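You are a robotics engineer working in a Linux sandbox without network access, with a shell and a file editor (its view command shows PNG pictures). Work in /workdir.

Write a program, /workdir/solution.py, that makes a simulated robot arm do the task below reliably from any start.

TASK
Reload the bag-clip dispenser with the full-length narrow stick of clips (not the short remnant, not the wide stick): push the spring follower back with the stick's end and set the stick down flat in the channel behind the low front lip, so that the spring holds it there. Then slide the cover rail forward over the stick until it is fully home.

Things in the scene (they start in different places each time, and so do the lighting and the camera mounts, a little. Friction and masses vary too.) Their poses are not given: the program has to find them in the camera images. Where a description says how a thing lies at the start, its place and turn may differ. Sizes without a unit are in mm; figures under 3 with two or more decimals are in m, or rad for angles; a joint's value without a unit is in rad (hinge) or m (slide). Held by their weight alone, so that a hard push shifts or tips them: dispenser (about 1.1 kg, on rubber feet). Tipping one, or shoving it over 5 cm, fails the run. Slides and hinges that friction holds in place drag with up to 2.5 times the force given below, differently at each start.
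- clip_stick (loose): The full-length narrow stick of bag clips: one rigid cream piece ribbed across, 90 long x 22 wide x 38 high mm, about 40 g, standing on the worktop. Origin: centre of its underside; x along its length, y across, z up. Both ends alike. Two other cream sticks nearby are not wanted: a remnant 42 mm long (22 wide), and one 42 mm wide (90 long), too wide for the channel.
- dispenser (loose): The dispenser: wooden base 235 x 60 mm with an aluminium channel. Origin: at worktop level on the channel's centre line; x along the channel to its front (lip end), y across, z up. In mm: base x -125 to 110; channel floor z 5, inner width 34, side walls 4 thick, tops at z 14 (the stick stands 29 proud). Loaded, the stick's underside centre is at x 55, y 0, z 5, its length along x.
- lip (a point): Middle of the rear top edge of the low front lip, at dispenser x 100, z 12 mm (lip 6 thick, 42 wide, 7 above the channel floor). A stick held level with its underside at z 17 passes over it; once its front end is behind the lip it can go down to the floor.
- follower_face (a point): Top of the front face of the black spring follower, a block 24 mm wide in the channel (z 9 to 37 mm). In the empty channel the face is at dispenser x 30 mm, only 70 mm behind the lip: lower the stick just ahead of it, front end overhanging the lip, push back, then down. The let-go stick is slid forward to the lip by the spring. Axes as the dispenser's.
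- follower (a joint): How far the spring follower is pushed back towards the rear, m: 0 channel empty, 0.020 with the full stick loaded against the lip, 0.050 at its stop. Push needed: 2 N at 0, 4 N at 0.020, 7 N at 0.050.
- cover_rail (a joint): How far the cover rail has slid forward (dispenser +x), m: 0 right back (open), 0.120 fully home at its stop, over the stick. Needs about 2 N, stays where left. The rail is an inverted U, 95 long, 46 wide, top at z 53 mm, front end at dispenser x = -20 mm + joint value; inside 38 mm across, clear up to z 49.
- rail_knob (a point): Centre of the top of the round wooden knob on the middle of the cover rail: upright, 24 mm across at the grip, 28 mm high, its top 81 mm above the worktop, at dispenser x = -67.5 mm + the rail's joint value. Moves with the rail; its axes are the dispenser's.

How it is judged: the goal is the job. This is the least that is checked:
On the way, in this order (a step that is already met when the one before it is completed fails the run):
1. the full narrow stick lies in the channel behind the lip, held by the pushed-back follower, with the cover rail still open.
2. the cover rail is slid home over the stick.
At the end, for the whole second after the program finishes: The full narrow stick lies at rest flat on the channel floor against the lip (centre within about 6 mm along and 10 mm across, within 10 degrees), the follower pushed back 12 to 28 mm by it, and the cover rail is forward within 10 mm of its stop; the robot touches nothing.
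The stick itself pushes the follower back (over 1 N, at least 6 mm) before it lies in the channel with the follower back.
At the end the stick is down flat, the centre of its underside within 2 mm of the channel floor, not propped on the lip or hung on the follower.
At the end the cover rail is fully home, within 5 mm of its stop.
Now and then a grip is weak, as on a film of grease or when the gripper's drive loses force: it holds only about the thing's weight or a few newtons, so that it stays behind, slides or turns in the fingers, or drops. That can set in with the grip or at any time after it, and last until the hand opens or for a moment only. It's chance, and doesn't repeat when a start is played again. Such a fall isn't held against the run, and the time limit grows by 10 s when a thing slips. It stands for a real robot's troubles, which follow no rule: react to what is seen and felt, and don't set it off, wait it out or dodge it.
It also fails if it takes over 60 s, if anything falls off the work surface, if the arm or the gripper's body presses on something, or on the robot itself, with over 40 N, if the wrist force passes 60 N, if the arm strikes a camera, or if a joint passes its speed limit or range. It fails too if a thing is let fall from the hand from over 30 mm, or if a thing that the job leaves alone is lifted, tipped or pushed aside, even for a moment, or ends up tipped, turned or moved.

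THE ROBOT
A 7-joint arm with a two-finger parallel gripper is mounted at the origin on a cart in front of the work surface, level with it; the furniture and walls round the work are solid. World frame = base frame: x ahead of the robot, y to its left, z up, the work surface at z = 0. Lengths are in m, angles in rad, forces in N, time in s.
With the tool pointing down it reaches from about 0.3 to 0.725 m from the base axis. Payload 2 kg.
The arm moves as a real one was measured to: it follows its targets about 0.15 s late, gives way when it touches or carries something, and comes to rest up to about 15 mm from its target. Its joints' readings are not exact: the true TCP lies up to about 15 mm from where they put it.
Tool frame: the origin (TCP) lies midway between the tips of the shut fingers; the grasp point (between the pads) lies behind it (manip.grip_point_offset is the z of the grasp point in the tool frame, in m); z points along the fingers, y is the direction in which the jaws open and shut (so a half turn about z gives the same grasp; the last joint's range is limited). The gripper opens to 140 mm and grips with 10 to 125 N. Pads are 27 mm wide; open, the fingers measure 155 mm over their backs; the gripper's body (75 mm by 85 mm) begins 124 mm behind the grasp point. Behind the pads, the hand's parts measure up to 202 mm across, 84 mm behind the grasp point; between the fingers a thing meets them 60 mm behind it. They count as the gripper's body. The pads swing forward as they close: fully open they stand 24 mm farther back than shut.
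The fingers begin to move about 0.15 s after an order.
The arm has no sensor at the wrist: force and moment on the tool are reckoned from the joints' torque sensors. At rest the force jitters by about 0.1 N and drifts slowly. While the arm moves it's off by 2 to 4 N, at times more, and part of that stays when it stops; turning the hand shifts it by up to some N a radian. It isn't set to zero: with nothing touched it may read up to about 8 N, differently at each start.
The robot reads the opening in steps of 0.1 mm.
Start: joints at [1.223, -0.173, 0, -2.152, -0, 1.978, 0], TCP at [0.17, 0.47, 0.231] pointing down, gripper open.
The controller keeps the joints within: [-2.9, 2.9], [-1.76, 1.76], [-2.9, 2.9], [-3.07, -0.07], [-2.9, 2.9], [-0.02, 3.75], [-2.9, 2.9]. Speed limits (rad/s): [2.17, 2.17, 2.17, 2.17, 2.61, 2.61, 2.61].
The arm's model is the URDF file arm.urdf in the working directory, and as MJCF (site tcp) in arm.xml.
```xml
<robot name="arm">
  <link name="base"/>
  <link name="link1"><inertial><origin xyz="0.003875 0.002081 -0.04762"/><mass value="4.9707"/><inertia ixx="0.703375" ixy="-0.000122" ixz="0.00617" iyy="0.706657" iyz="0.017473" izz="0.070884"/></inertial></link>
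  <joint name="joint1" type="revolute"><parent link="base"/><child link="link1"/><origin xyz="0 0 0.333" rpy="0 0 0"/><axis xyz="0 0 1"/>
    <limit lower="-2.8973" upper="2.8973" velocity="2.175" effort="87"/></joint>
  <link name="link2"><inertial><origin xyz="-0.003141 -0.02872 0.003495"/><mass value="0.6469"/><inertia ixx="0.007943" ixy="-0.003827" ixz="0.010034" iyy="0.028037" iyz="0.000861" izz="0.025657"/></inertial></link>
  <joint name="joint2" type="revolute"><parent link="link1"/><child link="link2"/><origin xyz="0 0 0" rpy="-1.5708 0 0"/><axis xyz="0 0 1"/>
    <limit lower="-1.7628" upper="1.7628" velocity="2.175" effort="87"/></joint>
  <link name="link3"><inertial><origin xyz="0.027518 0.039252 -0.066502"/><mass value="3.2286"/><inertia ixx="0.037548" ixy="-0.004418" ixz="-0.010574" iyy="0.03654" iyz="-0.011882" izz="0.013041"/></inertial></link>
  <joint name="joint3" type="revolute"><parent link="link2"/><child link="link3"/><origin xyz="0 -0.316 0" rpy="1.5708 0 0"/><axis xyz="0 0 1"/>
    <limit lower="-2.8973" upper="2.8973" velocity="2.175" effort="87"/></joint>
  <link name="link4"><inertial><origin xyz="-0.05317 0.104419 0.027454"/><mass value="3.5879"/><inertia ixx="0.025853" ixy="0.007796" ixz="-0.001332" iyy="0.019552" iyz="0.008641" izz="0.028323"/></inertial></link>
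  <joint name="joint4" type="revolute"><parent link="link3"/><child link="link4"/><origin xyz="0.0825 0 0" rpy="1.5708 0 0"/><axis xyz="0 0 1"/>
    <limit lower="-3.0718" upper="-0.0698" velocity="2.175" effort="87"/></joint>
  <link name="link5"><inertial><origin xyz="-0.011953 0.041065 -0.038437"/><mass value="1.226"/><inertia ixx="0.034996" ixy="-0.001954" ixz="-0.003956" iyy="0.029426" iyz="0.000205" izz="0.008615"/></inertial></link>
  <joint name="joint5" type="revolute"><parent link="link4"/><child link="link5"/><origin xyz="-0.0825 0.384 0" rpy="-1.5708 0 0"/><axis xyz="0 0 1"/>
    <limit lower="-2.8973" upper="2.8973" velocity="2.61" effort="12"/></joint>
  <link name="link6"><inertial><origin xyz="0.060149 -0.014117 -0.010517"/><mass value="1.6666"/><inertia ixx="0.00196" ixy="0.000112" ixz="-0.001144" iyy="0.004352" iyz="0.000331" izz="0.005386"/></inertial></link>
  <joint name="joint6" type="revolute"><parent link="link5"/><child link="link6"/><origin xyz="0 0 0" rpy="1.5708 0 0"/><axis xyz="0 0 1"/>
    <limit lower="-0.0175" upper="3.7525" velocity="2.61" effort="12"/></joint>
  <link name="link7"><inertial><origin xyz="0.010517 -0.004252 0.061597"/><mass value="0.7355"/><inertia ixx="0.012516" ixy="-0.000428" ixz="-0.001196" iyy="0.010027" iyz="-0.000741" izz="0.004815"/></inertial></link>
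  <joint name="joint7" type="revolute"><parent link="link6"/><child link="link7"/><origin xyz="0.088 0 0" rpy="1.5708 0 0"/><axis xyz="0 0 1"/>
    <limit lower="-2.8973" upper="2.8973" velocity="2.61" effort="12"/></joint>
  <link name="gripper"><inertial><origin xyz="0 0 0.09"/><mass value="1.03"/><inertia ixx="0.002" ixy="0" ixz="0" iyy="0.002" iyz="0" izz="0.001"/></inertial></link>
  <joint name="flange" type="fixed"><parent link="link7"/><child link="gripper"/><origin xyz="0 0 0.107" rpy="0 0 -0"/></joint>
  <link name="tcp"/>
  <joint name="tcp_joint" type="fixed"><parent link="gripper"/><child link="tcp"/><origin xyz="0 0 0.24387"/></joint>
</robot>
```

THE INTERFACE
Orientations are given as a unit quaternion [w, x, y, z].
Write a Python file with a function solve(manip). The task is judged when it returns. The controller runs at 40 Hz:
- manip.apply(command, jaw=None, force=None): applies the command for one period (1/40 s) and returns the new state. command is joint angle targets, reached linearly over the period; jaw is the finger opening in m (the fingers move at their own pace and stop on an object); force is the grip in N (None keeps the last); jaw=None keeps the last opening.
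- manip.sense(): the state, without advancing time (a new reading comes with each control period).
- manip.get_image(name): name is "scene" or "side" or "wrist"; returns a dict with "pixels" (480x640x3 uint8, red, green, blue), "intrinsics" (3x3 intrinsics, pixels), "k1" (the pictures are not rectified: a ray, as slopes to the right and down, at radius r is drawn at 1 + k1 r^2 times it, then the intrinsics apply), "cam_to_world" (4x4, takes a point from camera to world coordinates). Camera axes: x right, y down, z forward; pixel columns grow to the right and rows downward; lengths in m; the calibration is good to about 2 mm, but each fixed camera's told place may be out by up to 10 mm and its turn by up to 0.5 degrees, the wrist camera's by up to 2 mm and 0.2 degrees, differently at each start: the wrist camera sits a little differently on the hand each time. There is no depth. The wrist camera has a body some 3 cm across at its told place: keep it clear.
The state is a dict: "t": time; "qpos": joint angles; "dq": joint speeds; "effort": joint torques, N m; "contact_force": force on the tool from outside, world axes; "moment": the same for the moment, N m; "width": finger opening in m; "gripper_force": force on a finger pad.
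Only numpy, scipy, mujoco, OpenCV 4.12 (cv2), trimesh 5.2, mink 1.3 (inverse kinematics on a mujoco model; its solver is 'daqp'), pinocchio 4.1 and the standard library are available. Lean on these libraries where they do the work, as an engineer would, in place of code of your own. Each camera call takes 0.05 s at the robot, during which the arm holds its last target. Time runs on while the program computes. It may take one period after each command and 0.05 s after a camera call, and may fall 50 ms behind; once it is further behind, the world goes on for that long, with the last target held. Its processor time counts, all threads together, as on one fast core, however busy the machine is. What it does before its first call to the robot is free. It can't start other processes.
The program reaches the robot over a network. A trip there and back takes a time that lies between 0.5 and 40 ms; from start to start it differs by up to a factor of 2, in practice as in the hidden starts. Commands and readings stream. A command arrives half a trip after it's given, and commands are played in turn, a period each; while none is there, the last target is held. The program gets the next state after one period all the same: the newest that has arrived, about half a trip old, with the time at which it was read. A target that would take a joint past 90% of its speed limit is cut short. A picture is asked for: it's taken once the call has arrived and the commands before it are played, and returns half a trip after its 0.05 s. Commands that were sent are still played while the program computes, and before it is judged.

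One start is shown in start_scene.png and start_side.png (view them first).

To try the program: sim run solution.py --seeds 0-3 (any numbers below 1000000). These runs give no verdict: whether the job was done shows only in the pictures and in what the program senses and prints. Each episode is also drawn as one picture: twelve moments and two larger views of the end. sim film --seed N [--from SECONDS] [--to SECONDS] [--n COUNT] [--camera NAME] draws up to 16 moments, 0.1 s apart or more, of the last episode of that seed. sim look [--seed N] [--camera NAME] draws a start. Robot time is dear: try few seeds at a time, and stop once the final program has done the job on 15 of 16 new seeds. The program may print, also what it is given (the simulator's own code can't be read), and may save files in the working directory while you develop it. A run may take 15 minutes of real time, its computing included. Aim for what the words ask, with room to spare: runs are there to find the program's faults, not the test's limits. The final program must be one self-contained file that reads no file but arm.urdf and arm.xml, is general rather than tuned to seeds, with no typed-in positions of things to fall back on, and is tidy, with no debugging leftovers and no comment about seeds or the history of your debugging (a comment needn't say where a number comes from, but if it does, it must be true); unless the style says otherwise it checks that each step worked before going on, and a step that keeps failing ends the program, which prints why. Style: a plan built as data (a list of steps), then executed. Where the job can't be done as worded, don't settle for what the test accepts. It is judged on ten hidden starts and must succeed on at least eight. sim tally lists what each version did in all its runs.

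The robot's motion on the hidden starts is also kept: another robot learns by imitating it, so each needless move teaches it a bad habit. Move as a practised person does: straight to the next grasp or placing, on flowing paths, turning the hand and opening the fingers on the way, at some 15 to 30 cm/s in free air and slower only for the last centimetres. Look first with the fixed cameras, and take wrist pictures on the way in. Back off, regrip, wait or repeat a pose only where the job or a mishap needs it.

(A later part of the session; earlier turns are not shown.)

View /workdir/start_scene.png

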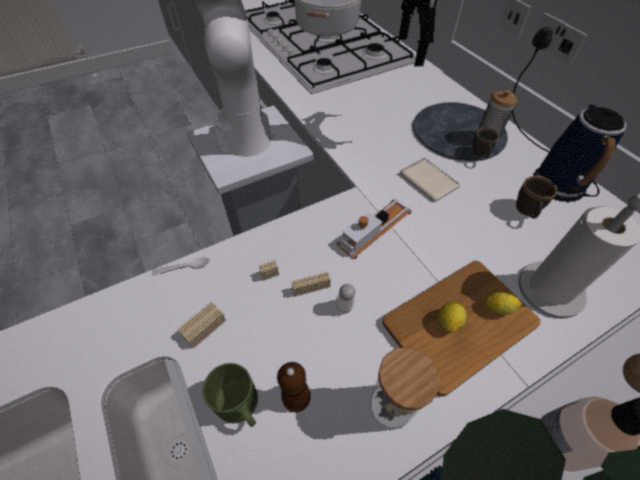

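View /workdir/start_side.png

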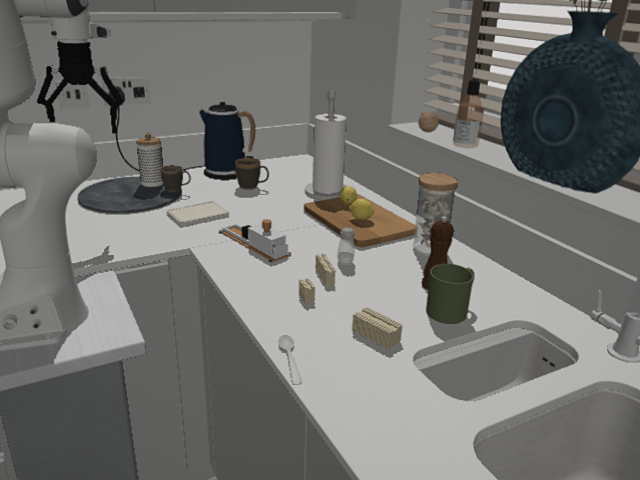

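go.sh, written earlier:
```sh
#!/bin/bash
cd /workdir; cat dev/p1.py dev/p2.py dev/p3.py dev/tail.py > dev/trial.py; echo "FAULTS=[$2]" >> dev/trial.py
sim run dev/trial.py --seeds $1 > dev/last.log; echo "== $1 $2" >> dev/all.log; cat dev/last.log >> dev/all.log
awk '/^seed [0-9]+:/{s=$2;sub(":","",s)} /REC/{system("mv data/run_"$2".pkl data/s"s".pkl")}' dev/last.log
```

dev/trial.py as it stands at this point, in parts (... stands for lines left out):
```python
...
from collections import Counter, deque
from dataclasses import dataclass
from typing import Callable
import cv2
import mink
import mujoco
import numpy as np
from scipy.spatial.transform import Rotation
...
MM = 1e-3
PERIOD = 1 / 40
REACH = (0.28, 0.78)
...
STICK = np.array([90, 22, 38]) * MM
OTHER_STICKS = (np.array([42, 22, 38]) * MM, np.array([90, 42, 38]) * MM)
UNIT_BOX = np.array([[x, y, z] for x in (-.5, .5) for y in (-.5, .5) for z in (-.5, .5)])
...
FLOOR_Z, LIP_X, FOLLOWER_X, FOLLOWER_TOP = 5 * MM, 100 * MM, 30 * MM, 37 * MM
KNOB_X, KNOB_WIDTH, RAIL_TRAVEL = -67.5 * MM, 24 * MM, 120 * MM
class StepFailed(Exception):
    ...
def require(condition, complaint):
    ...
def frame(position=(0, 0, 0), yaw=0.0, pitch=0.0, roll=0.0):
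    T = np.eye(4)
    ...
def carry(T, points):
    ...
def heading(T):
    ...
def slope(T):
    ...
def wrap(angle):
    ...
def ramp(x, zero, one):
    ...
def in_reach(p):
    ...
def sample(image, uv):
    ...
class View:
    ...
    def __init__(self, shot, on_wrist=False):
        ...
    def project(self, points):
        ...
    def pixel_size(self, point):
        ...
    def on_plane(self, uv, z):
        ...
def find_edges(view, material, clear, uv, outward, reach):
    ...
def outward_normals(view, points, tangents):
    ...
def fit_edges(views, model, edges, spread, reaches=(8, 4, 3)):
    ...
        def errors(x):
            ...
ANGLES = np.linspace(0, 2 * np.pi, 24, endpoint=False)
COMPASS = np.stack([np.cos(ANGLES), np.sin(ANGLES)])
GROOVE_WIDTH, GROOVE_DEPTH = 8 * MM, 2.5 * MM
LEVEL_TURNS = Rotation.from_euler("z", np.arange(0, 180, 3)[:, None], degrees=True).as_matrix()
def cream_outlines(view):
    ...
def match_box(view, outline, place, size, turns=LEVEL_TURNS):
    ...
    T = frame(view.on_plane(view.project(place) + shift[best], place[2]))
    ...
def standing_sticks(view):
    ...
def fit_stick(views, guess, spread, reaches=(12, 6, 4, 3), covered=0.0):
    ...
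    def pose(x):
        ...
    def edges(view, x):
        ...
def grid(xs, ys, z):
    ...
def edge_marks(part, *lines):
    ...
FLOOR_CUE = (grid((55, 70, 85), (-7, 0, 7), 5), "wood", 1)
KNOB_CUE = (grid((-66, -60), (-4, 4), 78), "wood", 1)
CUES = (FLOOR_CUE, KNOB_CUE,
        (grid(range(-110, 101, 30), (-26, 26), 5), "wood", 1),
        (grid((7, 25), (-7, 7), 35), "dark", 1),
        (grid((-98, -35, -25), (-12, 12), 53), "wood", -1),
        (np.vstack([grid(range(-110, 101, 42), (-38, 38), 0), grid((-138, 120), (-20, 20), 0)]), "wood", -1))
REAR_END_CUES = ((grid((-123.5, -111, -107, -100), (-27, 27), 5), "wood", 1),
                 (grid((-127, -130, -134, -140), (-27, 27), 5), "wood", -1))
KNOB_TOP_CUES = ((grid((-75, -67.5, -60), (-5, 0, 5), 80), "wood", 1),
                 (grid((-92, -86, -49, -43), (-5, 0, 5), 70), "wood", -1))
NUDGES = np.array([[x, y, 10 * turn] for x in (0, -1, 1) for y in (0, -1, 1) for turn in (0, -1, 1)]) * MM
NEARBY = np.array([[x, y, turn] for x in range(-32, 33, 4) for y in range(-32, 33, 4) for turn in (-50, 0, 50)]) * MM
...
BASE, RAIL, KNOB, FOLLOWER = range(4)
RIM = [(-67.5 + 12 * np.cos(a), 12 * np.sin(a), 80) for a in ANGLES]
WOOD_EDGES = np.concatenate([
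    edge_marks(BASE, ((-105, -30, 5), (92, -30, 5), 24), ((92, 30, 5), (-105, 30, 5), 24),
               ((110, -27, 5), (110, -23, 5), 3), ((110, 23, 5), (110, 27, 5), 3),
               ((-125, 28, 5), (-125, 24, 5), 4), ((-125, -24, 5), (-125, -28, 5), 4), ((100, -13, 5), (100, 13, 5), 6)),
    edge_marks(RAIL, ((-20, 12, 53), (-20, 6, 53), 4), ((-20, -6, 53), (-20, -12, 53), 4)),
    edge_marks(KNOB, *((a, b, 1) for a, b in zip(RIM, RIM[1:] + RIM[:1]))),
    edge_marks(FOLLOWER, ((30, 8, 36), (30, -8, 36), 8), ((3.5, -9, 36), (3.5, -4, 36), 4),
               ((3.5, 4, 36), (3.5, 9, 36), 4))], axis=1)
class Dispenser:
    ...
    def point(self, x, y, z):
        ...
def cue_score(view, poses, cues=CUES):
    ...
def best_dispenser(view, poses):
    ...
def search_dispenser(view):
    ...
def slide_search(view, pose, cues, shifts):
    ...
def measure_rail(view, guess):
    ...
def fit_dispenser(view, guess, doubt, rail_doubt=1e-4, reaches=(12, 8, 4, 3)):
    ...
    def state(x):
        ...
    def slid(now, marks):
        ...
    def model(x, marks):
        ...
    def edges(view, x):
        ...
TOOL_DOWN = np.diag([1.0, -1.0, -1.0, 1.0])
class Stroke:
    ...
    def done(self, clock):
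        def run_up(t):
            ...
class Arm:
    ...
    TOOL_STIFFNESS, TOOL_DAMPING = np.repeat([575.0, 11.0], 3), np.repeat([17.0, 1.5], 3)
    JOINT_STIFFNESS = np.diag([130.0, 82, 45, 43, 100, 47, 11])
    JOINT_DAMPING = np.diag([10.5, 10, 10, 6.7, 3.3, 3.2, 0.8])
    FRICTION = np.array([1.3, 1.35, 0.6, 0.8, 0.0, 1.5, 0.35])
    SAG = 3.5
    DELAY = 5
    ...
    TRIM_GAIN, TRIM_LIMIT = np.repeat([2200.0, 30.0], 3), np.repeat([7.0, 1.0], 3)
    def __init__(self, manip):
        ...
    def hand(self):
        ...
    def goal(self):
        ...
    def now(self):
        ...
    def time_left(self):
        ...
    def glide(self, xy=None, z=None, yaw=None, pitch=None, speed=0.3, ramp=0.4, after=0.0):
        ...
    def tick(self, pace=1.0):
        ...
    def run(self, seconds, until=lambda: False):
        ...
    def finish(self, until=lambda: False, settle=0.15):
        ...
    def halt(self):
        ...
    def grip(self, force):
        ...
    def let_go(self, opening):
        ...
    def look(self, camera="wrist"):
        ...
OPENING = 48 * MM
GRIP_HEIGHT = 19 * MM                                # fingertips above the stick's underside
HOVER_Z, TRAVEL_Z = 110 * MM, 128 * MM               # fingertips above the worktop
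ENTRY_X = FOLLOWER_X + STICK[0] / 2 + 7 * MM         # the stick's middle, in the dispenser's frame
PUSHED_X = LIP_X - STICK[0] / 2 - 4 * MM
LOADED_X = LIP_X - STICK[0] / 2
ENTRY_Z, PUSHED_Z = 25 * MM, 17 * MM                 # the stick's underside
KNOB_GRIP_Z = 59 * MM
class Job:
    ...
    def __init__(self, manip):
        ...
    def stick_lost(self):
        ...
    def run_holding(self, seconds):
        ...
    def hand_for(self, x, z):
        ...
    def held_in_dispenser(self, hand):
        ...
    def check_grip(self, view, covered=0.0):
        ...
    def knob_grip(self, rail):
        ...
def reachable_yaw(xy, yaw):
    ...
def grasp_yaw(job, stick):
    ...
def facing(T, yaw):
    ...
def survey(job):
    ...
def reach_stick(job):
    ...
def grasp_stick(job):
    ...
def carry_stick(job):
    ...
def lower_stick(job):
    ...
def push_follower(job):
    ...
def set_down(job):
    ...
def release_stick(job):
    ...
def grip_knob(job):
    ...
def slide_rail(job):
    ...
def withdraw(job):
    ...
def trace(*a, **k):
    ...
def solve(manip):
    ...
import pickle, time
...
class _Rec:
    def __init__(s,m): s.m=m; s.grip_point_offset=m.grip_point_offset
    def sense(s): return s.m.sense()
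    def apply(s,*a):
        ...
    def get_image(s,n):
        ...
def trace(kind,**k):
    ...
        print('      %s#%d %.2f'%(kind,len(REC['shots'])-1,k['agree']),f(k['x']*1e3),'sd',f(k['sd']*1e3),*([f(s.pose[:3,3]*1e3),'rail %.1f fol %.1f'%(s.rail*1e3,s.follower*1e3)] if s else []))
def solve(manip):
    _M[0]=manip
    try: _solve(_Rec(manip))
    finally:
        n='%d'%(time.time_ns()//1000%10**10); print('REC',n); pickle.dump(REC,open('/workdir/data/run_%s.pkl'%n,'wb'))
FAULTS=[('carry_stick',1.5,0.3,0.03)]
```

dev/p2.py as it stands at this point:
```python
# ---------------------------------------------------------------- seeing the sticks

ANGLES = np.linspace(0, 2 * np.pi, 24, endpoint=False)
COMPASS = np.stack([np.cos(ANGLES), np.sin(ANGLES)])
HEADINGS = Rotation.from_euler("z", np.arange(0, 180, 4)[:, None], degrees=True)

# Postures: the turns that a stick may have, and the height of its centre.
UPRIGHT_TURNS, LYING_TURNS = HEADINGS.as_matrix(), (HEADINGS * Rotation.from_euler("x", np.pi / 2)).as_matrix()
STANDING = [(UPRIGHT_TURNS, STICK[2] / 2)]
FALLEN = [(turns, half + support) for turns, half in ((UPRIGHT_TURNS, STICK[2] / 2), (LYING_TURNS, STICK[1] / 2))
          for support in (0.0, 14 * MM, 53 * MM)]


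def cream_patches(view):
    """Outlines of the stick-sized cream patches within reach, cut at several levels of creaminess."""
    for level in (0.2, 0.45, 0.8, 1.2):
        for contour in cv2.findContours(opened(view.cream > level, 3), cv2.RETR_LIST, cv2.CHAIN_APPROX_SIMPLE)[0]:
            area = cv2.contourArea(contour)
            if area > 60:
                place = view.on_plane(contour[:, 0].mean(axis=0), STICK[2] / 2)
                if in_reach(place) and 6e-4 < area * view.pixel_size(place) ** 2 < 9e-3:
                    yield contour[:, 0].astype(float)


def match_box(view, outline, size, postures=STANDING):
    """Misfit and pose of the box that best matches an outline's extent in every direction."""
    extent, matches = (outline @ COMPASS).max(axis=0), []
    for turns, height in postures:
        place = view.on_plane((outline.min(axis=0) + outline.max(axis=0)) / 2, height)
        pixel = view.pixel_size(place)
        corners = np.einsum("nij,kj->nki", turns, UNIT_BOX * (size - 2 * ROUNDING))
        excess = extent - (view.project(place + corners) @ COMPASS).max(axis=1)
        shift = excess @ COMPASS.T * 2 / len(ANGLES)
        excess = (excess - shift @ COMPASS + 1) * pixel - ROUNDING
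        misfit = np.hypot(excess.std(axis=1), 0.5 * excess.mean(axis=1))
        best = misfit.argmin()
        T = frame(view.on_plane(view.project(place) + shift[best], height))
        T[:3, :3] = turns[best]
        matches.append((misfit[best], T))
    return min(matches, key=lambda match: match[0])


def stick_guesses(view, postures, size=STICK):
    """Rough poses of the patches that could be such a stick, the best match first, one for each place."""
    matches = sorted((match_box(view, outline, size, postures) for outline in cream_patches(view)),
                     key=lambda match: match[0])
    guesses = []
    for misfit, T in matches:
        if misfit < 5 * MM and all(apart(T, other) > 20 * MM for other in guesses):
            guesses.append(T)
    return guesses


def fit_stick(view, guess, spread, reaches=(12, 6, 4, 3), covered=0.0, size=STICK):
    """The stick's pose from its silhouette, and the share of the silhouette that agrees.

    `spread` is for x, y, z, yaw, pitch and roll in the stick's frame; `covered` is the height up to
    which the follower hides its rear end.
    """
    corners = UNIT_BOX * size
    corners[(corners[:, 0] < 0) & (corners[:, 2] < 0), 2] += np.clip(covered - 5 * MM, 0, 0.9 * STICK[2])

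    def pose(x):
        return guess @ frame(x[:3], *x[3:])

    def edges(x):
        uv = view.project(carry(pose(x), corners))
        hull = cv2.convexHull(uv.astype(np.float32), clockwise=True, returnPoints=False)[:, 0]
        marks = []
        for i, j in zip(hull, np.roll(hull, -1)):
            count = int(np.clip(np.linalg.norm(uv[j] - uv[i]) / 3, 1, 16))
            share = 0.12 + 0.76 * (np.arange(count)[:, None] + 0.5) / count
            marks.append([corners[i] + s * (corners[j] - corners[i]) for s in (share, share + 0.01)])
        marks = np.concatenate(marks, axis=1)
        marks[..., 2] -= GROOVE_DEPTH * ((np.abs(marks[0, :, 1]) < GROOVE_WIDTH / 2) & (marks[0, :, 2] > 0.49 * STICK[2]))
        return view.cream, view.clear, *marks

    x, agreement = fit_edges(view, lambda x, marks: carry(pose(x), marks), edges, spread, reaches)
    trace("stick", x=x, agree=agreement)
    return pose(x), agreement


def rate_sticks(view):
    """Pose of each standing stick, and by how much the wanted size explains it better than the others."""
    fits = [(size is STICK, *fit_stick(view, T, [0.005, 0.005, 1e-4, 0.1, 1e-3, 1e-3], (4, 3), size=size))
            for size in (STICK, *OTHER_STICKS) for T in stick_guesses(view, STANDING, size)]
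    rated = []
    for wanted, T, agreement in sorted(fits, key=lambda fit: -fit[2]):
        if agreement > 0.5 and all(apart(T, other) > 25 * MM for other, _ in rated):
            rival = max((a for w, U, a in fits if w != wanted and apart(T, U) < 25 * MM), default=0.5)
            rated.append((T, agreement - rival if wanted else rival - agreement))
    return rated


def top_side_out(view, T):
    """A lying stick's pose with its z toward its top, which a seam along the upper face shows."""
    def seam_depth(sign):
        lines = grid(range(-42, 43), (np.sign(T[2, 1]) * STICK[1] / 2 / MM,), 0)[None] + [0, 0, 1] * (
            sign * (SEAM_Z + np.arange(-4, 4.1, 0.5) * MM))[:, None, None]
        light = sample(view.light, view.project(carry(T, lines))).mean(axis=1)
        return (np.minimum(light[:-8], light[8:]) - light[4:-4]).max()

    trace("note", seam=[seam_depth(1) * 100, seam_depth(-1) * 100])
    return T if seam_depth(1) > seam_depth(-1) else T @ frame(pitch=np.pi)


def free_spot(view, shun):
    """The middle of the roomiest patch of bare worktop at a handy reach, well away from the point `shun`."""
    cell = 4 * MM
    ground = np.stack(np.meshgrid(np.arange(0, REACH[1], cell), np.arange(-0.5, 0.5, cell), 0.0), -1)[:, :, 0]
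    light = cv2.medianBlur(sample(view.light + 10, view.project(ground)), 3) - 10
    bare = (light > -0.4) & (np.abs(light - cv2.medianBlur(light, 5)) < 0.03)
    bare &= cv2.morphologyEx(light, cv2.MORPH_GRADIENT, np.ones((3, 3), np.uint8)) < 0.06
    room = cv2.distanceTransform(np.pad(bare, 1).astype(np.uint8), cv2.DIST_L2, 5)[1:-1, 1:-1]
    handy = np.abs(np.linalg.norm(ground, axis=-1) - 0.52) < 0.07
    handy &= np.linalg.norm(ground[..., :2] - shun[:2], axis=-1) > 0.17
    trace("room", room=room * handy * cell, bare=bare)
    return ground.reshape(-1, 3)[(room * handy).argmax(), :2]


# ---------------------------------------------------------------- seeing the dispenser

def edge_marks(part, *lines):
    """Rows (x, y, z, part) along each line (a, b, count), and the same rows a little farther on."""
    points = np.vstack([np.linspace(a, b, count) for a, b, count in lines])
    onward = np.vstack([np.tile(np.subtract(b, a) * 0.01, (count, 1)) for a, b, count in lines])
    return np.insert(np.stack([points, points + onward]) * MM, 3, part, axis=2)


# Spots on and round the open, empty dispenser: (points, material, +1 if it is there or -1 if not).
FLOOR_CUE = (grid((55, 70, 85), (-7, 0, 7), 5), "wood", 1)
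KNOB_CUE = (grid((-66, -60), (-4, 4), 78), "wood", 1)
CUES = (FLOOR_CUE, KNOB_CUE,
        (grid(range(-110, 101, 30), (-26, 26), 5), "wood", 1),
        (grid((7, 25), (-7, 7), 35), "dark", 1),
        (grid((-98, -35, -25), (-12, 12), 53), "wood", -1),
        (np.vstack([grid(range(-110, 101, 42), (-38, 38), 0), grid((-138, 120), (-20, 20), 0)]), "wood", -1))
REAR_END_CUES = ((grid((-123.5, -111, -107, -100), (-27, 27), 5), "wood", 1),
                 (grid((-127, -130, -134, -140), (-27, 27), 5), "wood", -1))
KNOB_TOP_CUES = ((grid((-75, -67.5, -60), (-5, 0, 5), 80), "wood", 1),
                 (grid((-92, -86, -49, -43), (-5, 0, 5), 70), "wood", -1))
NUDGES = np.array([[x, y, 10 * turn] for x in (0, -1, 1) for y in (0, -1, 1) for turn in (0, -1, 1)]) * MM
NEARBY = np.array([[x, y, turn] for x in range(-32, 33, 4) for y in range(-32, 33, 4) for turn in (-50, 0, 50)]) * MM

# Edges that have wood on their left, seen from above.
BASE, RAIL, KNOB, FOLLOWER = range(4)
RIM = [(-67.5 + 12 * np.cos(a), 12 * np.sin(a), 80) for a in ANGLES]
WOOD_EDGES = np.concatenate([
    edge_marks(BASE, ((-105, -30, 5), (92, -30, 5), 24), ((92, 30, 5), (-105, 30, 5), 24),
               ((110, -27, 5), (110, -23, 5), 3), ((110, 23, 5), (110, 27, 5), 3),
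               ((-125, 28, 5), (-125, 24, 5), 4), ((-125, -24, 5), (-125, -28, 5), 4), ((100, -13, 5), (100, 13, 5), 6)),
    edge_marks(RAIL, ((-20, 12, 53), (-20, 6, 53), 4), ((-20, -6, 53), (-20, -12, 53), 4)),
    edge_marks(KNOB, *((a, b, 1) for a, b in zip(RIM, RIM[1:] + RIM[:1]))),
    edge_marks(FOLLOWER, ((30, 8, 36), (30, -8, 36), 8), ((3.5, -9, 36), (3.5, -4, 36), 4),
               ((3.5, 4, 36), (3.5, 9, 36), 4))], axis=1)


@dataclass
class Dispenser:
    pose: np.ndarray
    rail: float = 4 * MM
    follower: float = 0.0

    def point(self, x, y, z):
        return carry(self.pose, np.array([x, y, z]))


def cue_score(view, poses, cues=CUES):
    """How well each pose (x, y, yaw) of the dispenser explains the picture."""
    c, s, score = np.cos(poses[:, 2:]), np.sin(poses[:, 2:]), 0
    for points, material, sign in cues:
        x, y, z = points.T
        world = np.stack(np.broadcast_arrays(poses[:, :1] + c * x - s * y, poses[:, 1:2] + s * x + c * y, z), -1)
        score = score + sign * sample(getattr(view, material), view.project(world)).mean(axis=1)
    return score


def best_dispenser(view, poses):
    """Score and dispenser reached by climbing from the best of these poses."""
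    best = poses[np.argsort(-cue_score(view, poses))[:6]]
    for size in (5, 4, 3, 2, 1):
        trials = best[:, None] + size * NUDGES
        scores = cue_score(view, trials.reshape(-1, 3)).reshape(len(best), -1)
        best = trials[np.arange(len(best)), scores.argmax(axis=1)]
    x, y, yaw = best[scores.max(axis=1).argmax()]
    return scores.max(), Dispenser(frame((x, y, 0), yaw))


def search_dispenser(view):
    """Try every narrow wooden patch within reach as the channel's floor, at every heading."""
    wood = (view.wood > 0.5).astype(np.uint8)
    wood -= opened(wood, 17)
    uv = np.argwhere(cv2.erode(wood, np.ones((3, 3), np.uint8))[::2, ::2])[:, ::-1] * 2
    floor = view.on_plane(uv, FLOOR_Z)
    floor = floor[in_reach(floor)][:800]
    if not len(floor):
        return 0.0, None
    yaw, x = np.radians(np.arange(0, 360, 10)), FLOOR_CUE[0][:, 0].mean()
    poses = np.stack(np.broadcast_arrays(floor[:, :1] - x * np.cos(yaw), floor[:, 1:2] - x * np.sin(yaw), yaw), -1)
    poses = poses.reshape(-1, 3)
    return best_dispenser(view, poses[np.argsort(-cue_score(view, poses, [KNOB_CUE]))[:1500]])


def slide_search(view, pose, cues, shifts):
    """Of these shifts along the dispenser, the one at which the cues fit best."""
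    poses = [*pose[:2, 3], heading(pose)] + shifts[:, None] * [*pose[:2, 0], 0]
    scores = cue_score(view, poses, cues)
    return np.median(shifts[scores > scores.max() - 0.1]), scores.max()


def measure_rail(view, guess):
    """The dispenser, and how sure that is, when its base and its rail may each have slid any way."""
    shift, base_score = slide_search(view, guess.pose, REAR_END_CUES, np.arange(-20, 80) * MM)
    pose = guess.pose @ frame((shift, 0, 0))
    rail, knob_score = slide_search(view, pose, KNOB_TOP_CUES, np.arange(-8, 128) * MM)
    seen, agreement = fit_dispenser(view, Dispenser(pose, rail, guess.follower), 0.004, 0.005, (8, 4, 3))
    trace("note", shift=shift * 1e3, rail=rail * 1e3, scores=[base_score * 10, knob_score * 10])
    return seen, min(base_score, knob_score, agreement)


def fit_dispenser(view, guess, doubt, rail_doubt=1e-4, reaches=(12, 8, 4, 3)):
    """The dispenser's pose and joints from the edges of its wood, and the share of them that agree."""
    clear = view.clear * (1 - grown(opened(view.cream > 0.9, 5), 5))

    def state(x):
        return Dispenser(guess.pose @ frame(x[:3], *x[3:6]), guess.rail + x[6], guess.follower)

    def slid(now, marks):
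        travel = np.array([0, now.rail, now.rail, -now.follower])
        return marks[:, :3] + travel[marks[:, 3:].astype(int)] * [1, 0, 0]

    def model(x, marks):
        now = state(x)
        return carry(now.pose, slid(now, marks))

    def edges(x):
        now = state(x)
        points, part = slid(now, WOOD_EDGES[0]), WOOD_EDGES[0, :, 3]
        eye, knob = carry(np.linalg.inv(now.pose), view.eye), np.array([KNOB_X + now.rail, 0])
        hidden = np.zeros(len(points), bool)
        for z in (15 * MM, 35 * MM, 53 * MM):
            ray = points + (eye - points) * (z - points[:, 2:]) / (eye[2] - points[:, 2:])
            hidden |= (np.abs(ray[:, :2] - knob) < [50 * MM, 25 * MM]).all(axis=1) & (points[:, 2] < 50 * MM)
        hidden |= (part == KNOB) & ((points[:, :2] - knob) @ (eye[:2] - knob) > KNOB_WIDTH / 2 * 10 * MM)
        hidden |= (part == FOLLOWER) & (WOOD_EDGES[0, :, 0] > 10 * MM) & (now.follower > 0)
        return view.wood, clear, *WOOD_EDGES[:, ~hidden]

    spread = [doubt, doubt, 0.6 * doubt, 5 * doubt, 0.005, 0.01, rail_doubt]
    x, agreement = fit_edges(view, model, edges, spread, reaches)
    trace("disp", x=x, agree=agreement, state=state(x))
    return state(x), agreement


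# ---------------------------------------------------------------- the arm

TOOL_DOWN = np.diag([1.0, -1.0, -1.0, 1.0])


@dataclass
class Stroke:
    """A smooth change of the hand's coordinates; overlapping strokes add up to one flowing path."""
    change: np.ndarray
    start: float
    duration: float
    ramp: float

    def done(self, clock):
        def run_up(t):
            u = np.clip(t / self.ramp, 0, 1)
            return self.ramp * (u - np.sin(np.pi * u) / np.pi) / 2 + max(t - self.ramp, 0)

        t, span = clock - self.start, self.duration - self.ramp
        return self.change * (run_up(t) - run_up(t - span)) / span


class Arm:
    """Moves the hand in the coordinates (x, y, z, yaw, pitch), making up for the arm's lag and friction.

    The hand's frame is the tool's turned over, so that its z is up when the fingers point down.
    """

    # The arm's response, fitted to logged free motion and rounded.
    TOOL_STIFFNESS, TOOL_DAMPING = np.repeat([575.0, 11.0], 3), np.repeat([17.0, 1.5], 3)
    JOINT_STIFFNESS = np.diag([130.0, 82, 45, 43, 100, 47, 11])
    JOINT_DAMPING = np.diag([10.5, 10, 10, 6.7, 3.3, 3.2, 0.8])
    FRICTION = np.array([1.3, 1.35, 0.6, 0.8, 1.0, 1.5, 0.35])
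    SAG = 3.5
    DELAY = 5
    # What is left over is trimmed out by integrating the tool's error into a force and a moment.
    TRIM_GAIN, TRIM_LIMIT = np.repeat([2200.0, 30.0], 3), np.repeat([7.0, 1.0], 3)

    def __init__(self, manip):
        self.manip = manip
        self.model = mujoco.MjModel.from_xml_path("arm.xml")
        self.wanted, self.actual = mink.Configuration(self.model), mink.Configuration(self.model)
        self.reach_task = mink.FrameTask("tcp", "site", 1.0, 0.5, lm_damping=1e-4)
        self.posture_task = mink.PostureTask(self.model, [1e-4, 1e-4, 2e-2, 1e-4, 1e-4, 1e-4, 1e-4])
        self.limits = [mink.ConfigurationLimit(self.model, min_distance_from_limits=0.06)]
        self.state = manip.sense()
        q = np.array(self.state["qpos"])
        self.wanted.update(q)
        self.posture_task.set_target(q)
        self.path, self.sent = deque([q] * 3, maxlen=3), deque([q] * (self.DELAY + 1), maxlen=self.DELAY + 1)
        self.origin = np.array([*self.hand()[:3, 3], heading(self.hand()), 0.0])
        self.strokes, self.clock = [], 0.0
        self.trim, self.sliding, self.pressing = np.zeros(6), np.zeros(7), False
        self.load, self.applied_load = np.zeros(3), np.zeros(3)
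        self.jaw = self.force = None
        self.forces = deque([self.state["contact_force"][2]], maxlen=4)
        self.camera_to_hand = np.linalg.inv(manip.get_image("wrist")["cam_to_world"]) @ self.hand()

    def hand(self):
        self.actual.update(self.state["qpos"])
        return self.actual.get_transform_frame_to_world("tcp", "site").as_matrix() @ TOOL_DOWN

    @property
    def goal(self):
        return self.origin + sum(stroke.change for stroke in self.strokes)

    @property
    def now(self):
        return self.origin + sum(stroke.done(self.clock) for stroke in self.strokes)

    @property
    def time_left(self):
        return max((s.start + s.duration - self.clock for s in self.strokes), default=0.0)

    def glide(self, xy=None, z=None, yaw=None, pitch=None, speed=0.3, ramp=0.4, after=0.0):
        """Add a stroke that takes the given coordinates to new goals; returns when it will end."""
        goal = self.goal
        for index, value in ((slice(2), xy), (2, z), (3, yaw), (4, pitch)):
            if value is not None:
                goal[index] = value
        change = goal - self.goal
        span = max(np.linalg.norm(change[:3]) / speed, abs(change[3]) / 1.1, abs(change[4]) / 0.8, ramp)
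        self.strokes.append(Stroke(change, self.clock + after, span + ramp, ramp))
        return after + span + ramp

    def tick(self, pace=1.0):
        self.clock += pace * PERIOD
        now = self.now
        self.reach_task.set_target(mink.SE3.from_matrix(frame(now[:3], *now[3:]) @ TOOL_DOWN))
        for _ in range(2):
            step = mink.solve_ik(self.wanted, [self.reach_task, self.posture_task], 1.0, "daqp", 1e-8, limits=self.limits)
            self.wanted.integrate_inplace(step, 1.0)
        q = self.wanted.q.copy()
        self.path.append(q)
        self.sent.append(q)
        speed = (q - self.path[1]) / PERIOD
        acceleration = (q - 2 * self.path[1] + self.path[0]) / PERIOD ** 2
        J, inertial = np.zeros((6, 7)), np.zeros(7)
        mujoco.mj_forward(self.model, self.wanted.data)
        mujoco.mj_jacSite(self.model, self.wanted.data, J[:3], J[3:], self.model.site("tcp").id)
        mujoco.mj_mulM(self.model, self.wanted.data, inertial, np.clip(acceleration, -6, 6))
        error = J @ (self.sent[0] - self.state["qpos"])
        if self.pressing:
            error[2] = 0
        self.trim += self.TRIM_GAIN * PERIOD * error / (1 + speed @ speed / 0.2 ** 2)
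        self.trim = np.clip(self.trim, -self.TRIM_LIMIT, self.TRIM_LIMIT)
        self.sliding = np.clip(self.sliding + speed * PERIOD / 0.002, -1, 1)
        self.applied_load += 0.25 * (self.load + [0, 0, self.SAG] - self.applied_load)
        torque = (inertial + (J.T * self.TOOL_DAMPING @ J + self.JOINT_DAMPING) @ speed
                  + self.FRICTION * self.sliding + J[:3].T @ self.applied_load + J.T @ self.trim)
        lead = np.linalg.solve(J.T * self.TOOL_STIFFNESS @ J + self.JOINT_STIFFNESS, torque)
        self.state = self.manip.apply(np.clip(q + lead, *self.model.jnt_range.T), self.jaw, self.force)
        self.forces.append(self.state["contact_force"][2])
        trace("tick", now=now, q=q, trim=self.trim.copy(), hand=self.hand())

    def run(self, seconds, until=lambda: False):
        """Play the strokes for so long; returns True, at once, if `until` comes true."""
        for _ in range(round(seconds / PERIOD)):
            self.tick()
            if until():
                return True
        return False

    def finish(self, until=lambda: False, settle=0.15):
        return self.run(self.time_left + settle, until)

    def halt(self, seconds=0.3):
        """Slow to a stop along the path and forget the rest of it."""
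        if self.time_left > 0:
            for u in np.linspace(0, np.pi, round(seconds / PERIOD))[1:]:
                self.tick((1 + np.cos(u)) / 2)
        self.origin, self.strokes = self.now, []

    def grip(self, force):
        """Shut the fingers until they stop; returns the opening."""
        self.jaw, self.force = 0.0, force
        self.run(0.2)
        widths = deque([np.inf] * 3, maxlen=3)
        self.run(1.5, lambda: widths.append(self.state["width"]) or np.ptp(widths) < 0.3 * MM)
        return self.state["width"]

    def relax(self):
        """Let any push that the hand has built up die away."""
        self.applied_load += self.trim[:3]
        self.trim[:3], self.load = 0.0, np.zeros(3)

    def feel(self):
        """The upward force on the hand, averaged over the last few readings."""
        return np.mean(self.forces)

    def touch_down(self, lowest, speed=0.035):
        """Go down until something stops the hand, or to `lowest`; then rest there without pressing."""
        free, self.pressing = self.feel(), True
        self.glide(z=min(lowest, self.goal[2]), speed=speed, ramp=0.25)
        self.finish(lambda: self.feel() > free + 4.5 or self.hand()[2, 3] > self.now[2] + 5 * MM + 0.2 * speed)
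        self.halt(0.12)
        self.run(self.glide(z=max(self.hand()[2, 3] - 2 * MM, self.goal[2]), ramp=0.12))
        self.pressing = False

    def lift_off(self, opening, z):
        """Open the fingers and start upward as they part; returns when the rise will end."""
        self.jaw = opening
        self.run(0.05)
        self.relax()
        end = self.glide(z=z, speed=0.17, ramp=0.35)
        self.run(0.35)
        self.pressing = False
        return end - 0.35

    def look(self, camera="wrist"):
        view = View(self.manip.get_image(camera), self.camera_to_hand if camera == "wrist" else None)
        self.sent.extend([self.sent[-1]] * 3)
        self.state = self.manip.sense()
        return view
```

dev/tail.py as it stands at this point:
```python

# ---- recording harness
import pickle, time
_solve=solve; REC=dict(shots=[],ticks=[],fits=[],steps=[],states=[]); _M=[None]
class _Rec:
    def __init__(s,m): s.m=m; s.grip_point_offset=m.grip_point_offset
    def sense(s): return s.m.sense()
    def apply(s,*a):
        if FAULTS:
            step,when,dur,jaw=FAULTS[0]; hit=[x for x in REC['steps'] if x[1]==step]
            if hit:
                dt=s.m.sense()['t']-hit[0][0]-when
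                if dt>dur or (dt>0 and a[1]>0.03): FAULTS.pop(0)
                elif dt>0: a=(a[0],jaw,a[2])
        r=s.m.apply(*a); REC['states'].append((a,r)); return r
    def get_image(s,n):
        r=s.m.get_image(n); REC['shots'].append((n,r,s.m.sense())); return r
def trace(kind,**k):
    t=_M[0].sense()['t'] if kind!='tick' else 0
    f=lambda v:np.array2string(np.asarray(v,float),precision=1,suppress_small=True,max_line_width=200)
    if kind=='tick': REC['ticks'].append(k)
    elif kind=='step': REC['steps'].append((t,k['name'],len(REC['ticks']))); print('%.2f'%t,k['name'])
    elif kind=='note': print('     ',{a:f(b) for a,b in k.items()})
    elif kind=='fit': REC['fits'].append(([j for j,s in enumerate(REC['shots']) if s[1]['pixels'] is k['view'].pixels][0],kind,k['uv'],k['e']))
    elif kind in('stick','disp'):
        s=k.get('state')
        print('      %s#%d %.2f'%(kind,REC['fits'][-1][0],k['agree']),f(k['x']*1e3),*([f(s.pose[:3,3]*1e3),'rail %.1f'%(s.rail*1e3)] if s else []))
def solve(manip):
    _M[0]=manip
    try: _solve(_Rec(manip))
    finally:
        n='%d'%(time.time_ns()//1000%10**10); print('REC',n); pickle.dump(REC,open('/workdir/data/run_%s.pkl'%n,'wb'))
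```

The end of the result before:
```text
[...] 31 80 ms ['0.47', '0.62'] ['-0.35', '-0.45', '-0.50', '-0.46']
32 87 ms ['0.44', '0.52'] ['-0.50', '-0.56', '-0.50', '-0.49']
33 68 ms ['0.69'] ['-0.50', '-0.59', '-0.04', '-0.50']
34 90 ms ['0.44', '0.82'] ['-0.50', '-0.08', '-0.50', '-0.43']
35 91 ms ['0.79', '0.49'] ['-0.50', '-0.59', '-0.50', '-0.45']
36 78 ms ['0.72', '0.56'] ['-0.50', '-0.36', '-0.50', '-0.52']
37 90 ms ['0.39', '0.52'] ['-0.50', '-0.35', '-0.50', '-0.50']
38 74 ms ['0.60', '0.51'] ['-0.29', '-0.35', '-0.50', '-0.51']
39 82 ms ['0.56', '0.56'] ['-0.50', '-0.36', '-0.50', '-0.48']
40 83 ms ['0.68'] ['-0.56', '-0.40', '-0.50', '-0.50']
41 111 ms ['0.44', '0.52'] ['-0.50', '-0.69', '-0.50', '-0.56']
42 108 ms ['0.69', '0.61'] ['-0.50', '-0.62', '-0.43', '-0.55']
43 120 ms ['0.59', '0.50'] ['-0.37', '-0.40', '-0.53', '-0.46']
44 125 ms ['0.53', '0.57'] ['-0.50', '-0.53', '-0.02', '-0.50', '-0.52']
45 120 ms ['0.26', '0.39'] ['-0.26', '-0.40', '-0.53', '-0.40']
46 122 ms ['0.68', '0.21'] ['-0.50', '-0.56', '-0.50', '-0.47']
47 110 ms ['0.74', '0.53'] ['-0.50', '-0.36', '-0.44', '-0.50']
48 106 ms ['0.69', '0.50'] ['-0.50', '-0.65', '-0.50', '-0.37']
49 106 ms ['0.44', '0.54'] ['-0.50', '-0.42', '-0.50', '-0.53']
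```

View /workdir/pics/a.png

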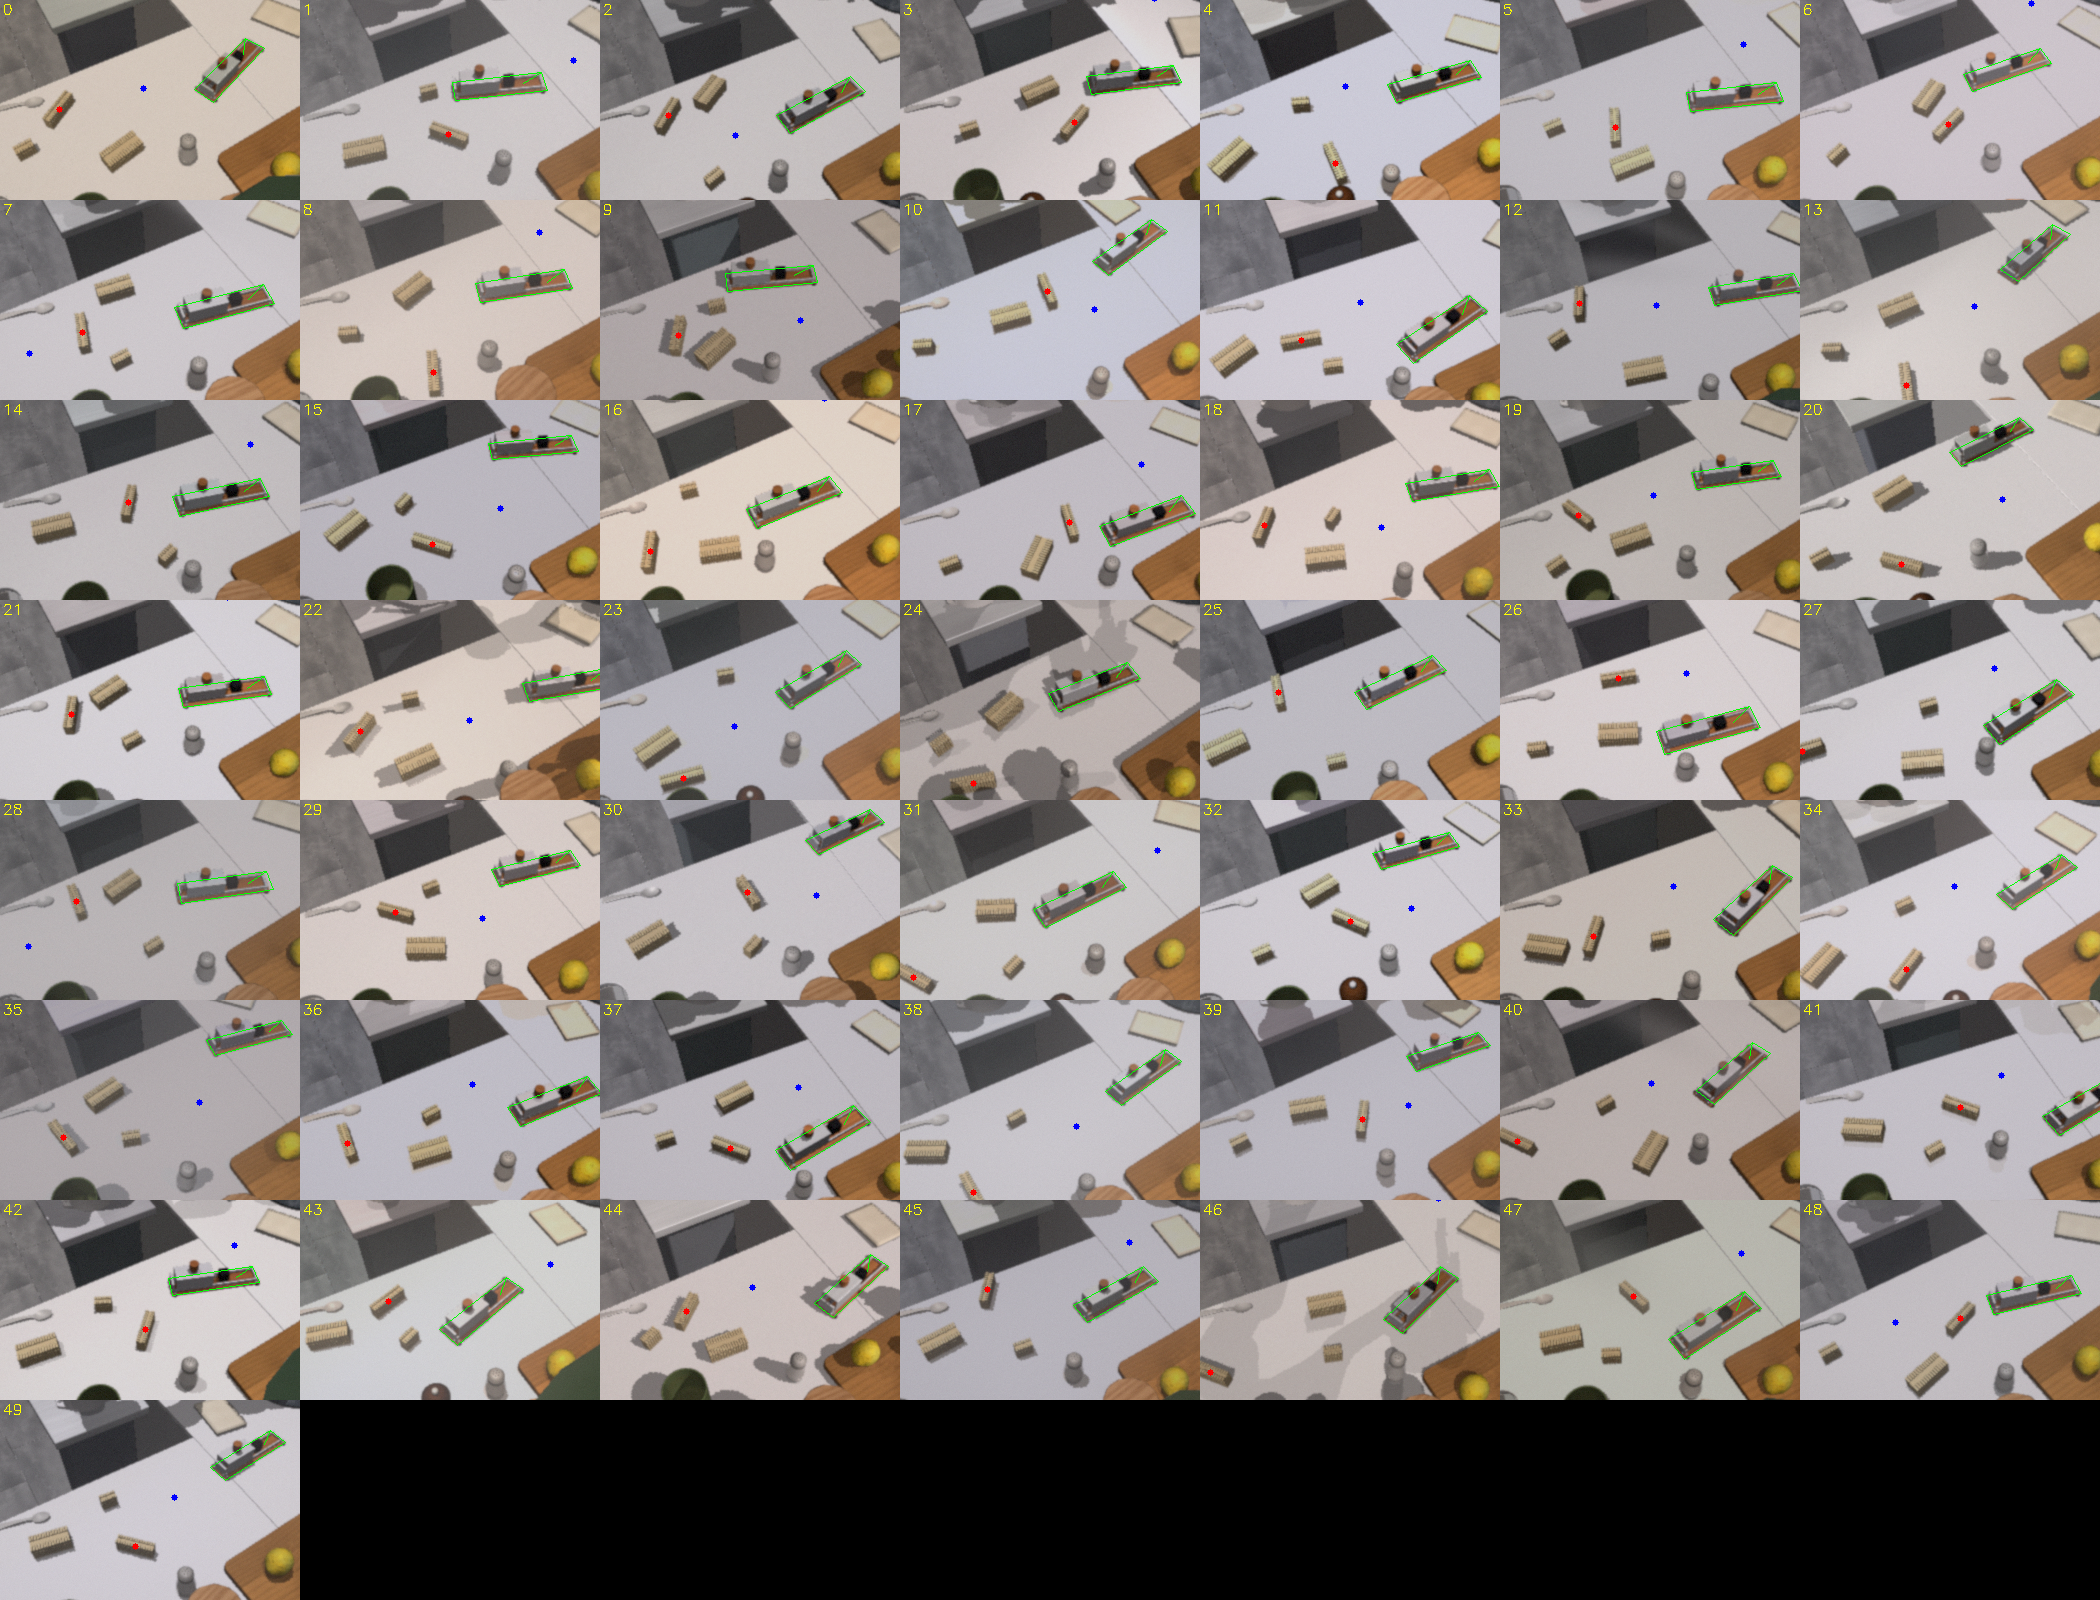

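```bash
cd /workdir/dev; sed -i 's/^    handy = np.abs(np.linalg.norm(ground, axis=-1) - 0.52) < 0.07/    handy = (np.abs(np.linalg.norm(ground, axis=-1) - 0.52) < 0.07) \& (np.abs(ground[..., 1]) < 0.8 * ground[..., 0])/' p2.py
sed -i "s/    elif kind in('stick','disp'):/    elif kind in('stick','disp') and REC['steps'][-1][1]!='survey':/" tail.py
./go.sh 8 ; grep -v drawn last.log; ./go.sh 9 "('carry_stick',1.0,0.3,0.03)"; grep -v drawn last.log; ./go.sh 10 "('carry_stick',1.5,0.3,0.03)"; cat last.log
```

```text
seed 8: ran (24.86 s, 0.05 s of it while the program computed)
  peaks (forces smoothed over 0.04 s; joint_speed as a share of its limit): {'wrist_N': 18.65, 'joint_speed': 0.34}
  printed:
    0.07 survey
    0.30 reach_stick
          stick#3 0.94 [-1.8 -0.3 -6.2 -9.   0.  -0.1]
    2.82 grasp_stick
          stick#4 0.92 [-1.6 -0.2  5.2 -2.1  0.5  1.4]
          {'held': '[-2.5 -0.2  6.1]', 'centre': '[-0.9  0.   1. ]'}
    4.36 carry_stick
          disp#5 0.99 [ -3.5  -1.6   2.8 -12.3   0.2  -8.4   2. ] [456.1 235.2   2.8] rail 6.0
          stick#5 0.90 [-0.2  0.   1.8 -0.8 28.3  0.7]
    6.98 enter_channel
          disp#6 0.98 [ 2.8  0.5 -0.1  5.8  0.7  0.2  0. ] [455.  237.8   2.6] rail 6.0
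          {'rel': '[79.6  1.6 23.4]'}
          stick#6 0.97 [-0.4 -0.2  2.1 -0.4 14.3  0.9]
    8.11 push_follower
          disp#7 0.84 [-0.5  0.2  0.4 -0.6  0.2 -5.3 -0. ] [455.  237.2   3. ] rail 6.0
          stick#7 0.95 [-1.2 -0.4  3.4 -0.1  6.8  0.5]
    push_follower failed: the stick slid in the fingers. Next: recover stick.
    9.70 put_down
    12.03 find_stick_again
          stick#8 0.95 [  0.8  -0.2  -8.1 -21.5 -90.8  -2. ]
    12.12 reach_stick
          stick#9 1.00 [  2.1  -0.1 -10.8 -27.2 -70.2 -15.2]
          disp#9 0.86 [-2.2 -0.6 -1.1 -3.8 -0.  -0.5 -0. ] [456.1 235.2   1.9] rail 6.0
          stick#9 0.96 [-1.3 -0.4 -0.4  8.7  1.5 -1.3]
    13.06 press_flat
          {'above': '3.8'}
    press_flat failed: the stick does not go down flat. Next: recover stick.
    14.98 put_down
    16.28 find_stick_again
          stick#10 0.98 [  0.1  -0.3  -8.8 -31.4 -85.3   0.9]
    16.38 reach_stick
          stick#11 0.98 [-0.4 -0.3 -6.5 43.  14.3  4.7]
          disp#11 0.86 [-0.  -0.  -0.  -0.6  0.5 -0.5  0. ] [456.1 235.2   1.8] rail 6.0
          stick#11 1.00 [ 0.8 -0.  -0.4  3.3  1.4  1.8]
    17.33 press_flat
          {'above': '3.8'}
    press_flat failed: the stick does not go down flat. Next: recover stick.
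    19.26 put_down
    20.56 find_stick_again
          stick#12 0.98 [  0.6  -0.   -8.9  40.7 -79.3  -0.4]
    20.65 reach_stick
          stick#13 1.00 [-0.5 -0.2 -6.1 40.3 24.8  8.6]
          disp#13 0.86 [ 0.   0.   0.1  0.6  0.1 -0.1 -0. ] [456.1 235.2   2. ] rail 6.0
          stick#13 1.00 [ 1.  -0.1 -0.3  2.9  1.4  1.9]
    21.59 press_flat
          {'above': '3.7'}
    Giving up: press_flat failed 3 times, last because the stick does not go down flat.
    REC 5348528527
1 run
seed 9: ran (18.3 s, 0.05 s of it while the program computed)
  peaks (forces smoothed over 0.04 s; joint_speed as a share of its limit): {'wrist_N': 39.93, 'joint_speed': 0.44}
  printed:
    0.07 survey
    0.30 reach_stick
          stick#3 1.00 [-0.4 -0.3 -0.  27.1  1.3 -0. ]
    3.32 grasp_stick
          stick#4 0.94 [ 3.4  0.9  2.3 -0.9  0.4  0.7]
          {'held': '[4.2 0.9 2.9]', 'centre': '[0.8 0.  0.6]'}
    4.81 carry_stick
    carry_stick failed: the stick slipped out of the fingers. Next: recover stick.
    6.68 put_down
    7.83 find_stick_again
          stick#5 0.89 [  -1.    -1.4   -6.7  -37.1   39.1 -146.6]
    7.93 reach_stick
          stick#6 0.91 [  -0.1   -2.5    0.2   42.   -32.6 -153.6]
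    8.88 grasp_stick
    grasp_stick failed: the fingers met something. Next: recover stick.
    10.16 put_down
    11.56 find_stick_again
          stick#7 0.98 [-1.7 -0.7  1.1 38.3 47.5  4.4]
    11.65 reach_stick
          stick#8 1.00 [-2.5 -1.2  2.7 40.5 18.7 11.2]
    12.59 grasp_stick
    grasp_stick failed: the fingers met something. Next: recover stick.
    13.59 put_down
    14.94 find_stick_again
          stick#9 0.96 [  0.1   0.1  -4.6  37.6 -70.1  31.3]
    15.03 reach_stick
          stick#10 1.00 [  1.2   0.1  -8.2  39.9 -26.7  13.2]
    15.98 grasp_stick
    Giving up: grasp_stick failed 3 times, last because the fingers met something.
    REC 5393124836
1 run
seed 10: ran (21.86 s, 0.05 s of it while the program computed)
  peaks (forces smoothed over 0.04 s; joint_speed as a share of its limit): {'wrist_N': 13.37, 'joint_speed': 0.42}
  printed:
    0.07 survey
    0.29 reach_stick
          stick#3 1.00 [ -1.    2.   -0.  -98.5  -0.2   1. ]
    3.42 grasp_stick
          stick#4 0.97 [-0.1 -1.5  1.8  1.4  0.2 -0.5]
          {'held': '[-0.8 -1.5  2.3]', 'centre': '[-0.8 -0.   0.5]'}
    4.91 carry_stick
    carry_stick failed: the stick slipped out of the fingers. Next: recover stick.
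    5.63 put_down
    6.78 find_stick_again
          stick#5 0.98 [ -0.7   0.8  -7.9 -30.2 100.5  39.3]
    6.87 reach_stick
          stick#6 1.00 [ -2.2  -0.3 -11.8 -30.7  45.8   3.6]
    7.81 grasp_stick
          stick#7 0.97 [ 1.2 -1.6 -0.   1.4  0.1 -0.4]
          {'held': '[ 0.9 -1.6  0.3]', 'centre': '[-0.3 -0.   0.3]'}
    9.29 carry_stick
          disp#8 0.99 [  0.4   2.4   2.3   9.9   0.1 -13.2  -2.3] [565.  130.4   2.3] rail 1.7
          stick#8 0.97 [ 0.3  0.1 -0.3  0.6 10.2 -0.7]
    11.65 enter_channel
          disp#9 0.98 [2.8 1.5 0.4 5.9 0.3 0.3 0. ] [564.3 133.5   2.6] rail 1.7
          {'rel': '[79.  -1.  23.7]'}
          stick#9 0.97 [ 0.4  0.2 -0.4 -0.7  7.3 -0.8]
    12.73 push_follower
          disp#10 0.86 [-0.4  0.3  0.7 -0.4  0.2 -7.2 -0. ] [563.9 133.1   3.3] rail 1.7
          stick#10 0.95 [-0.5  0.   1.   0.2  7.7  0.2]
          {'rel': '[51.6 -0.7 15.2]'}
    14.30 set_down
          stick#11 0.97 [-0.7 -0.1  1.3  0.2  5.6  0. ]
          {'rel': '[49.1  2.9  3.4]'}
    15.28 release_stick
          disp#12 0.98 [-0.3 -0.4 -0.4 -0.7  1.8 -1.1  0. ] [564.2 132.7   2.9] rail 1.7
          stick#12 1.00 [ 0.2  2.2 -0.8 15.1  6.2 -3.4]
    16.02 grip_knob
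    17.34 slide_rail
          {'shift': '-0.5', 'sc': '10.'}
    19.45 leave_knob
          disp#14 0.87 [ 1.  -1.1  0.  -2.7  0.9  0.7 -2.5] [564.4 129.5   2.9] rail 122.0
          {'shift': '-4.', 'rail': '124.5', 'scores': '[10. 10.]'}
    20.54 confirm_home
    The stick is loaded and the rail is home.
    REC 5445609457
seed 10 drawn, picture: /workdir/pics/film_77_10.png
1 run
```

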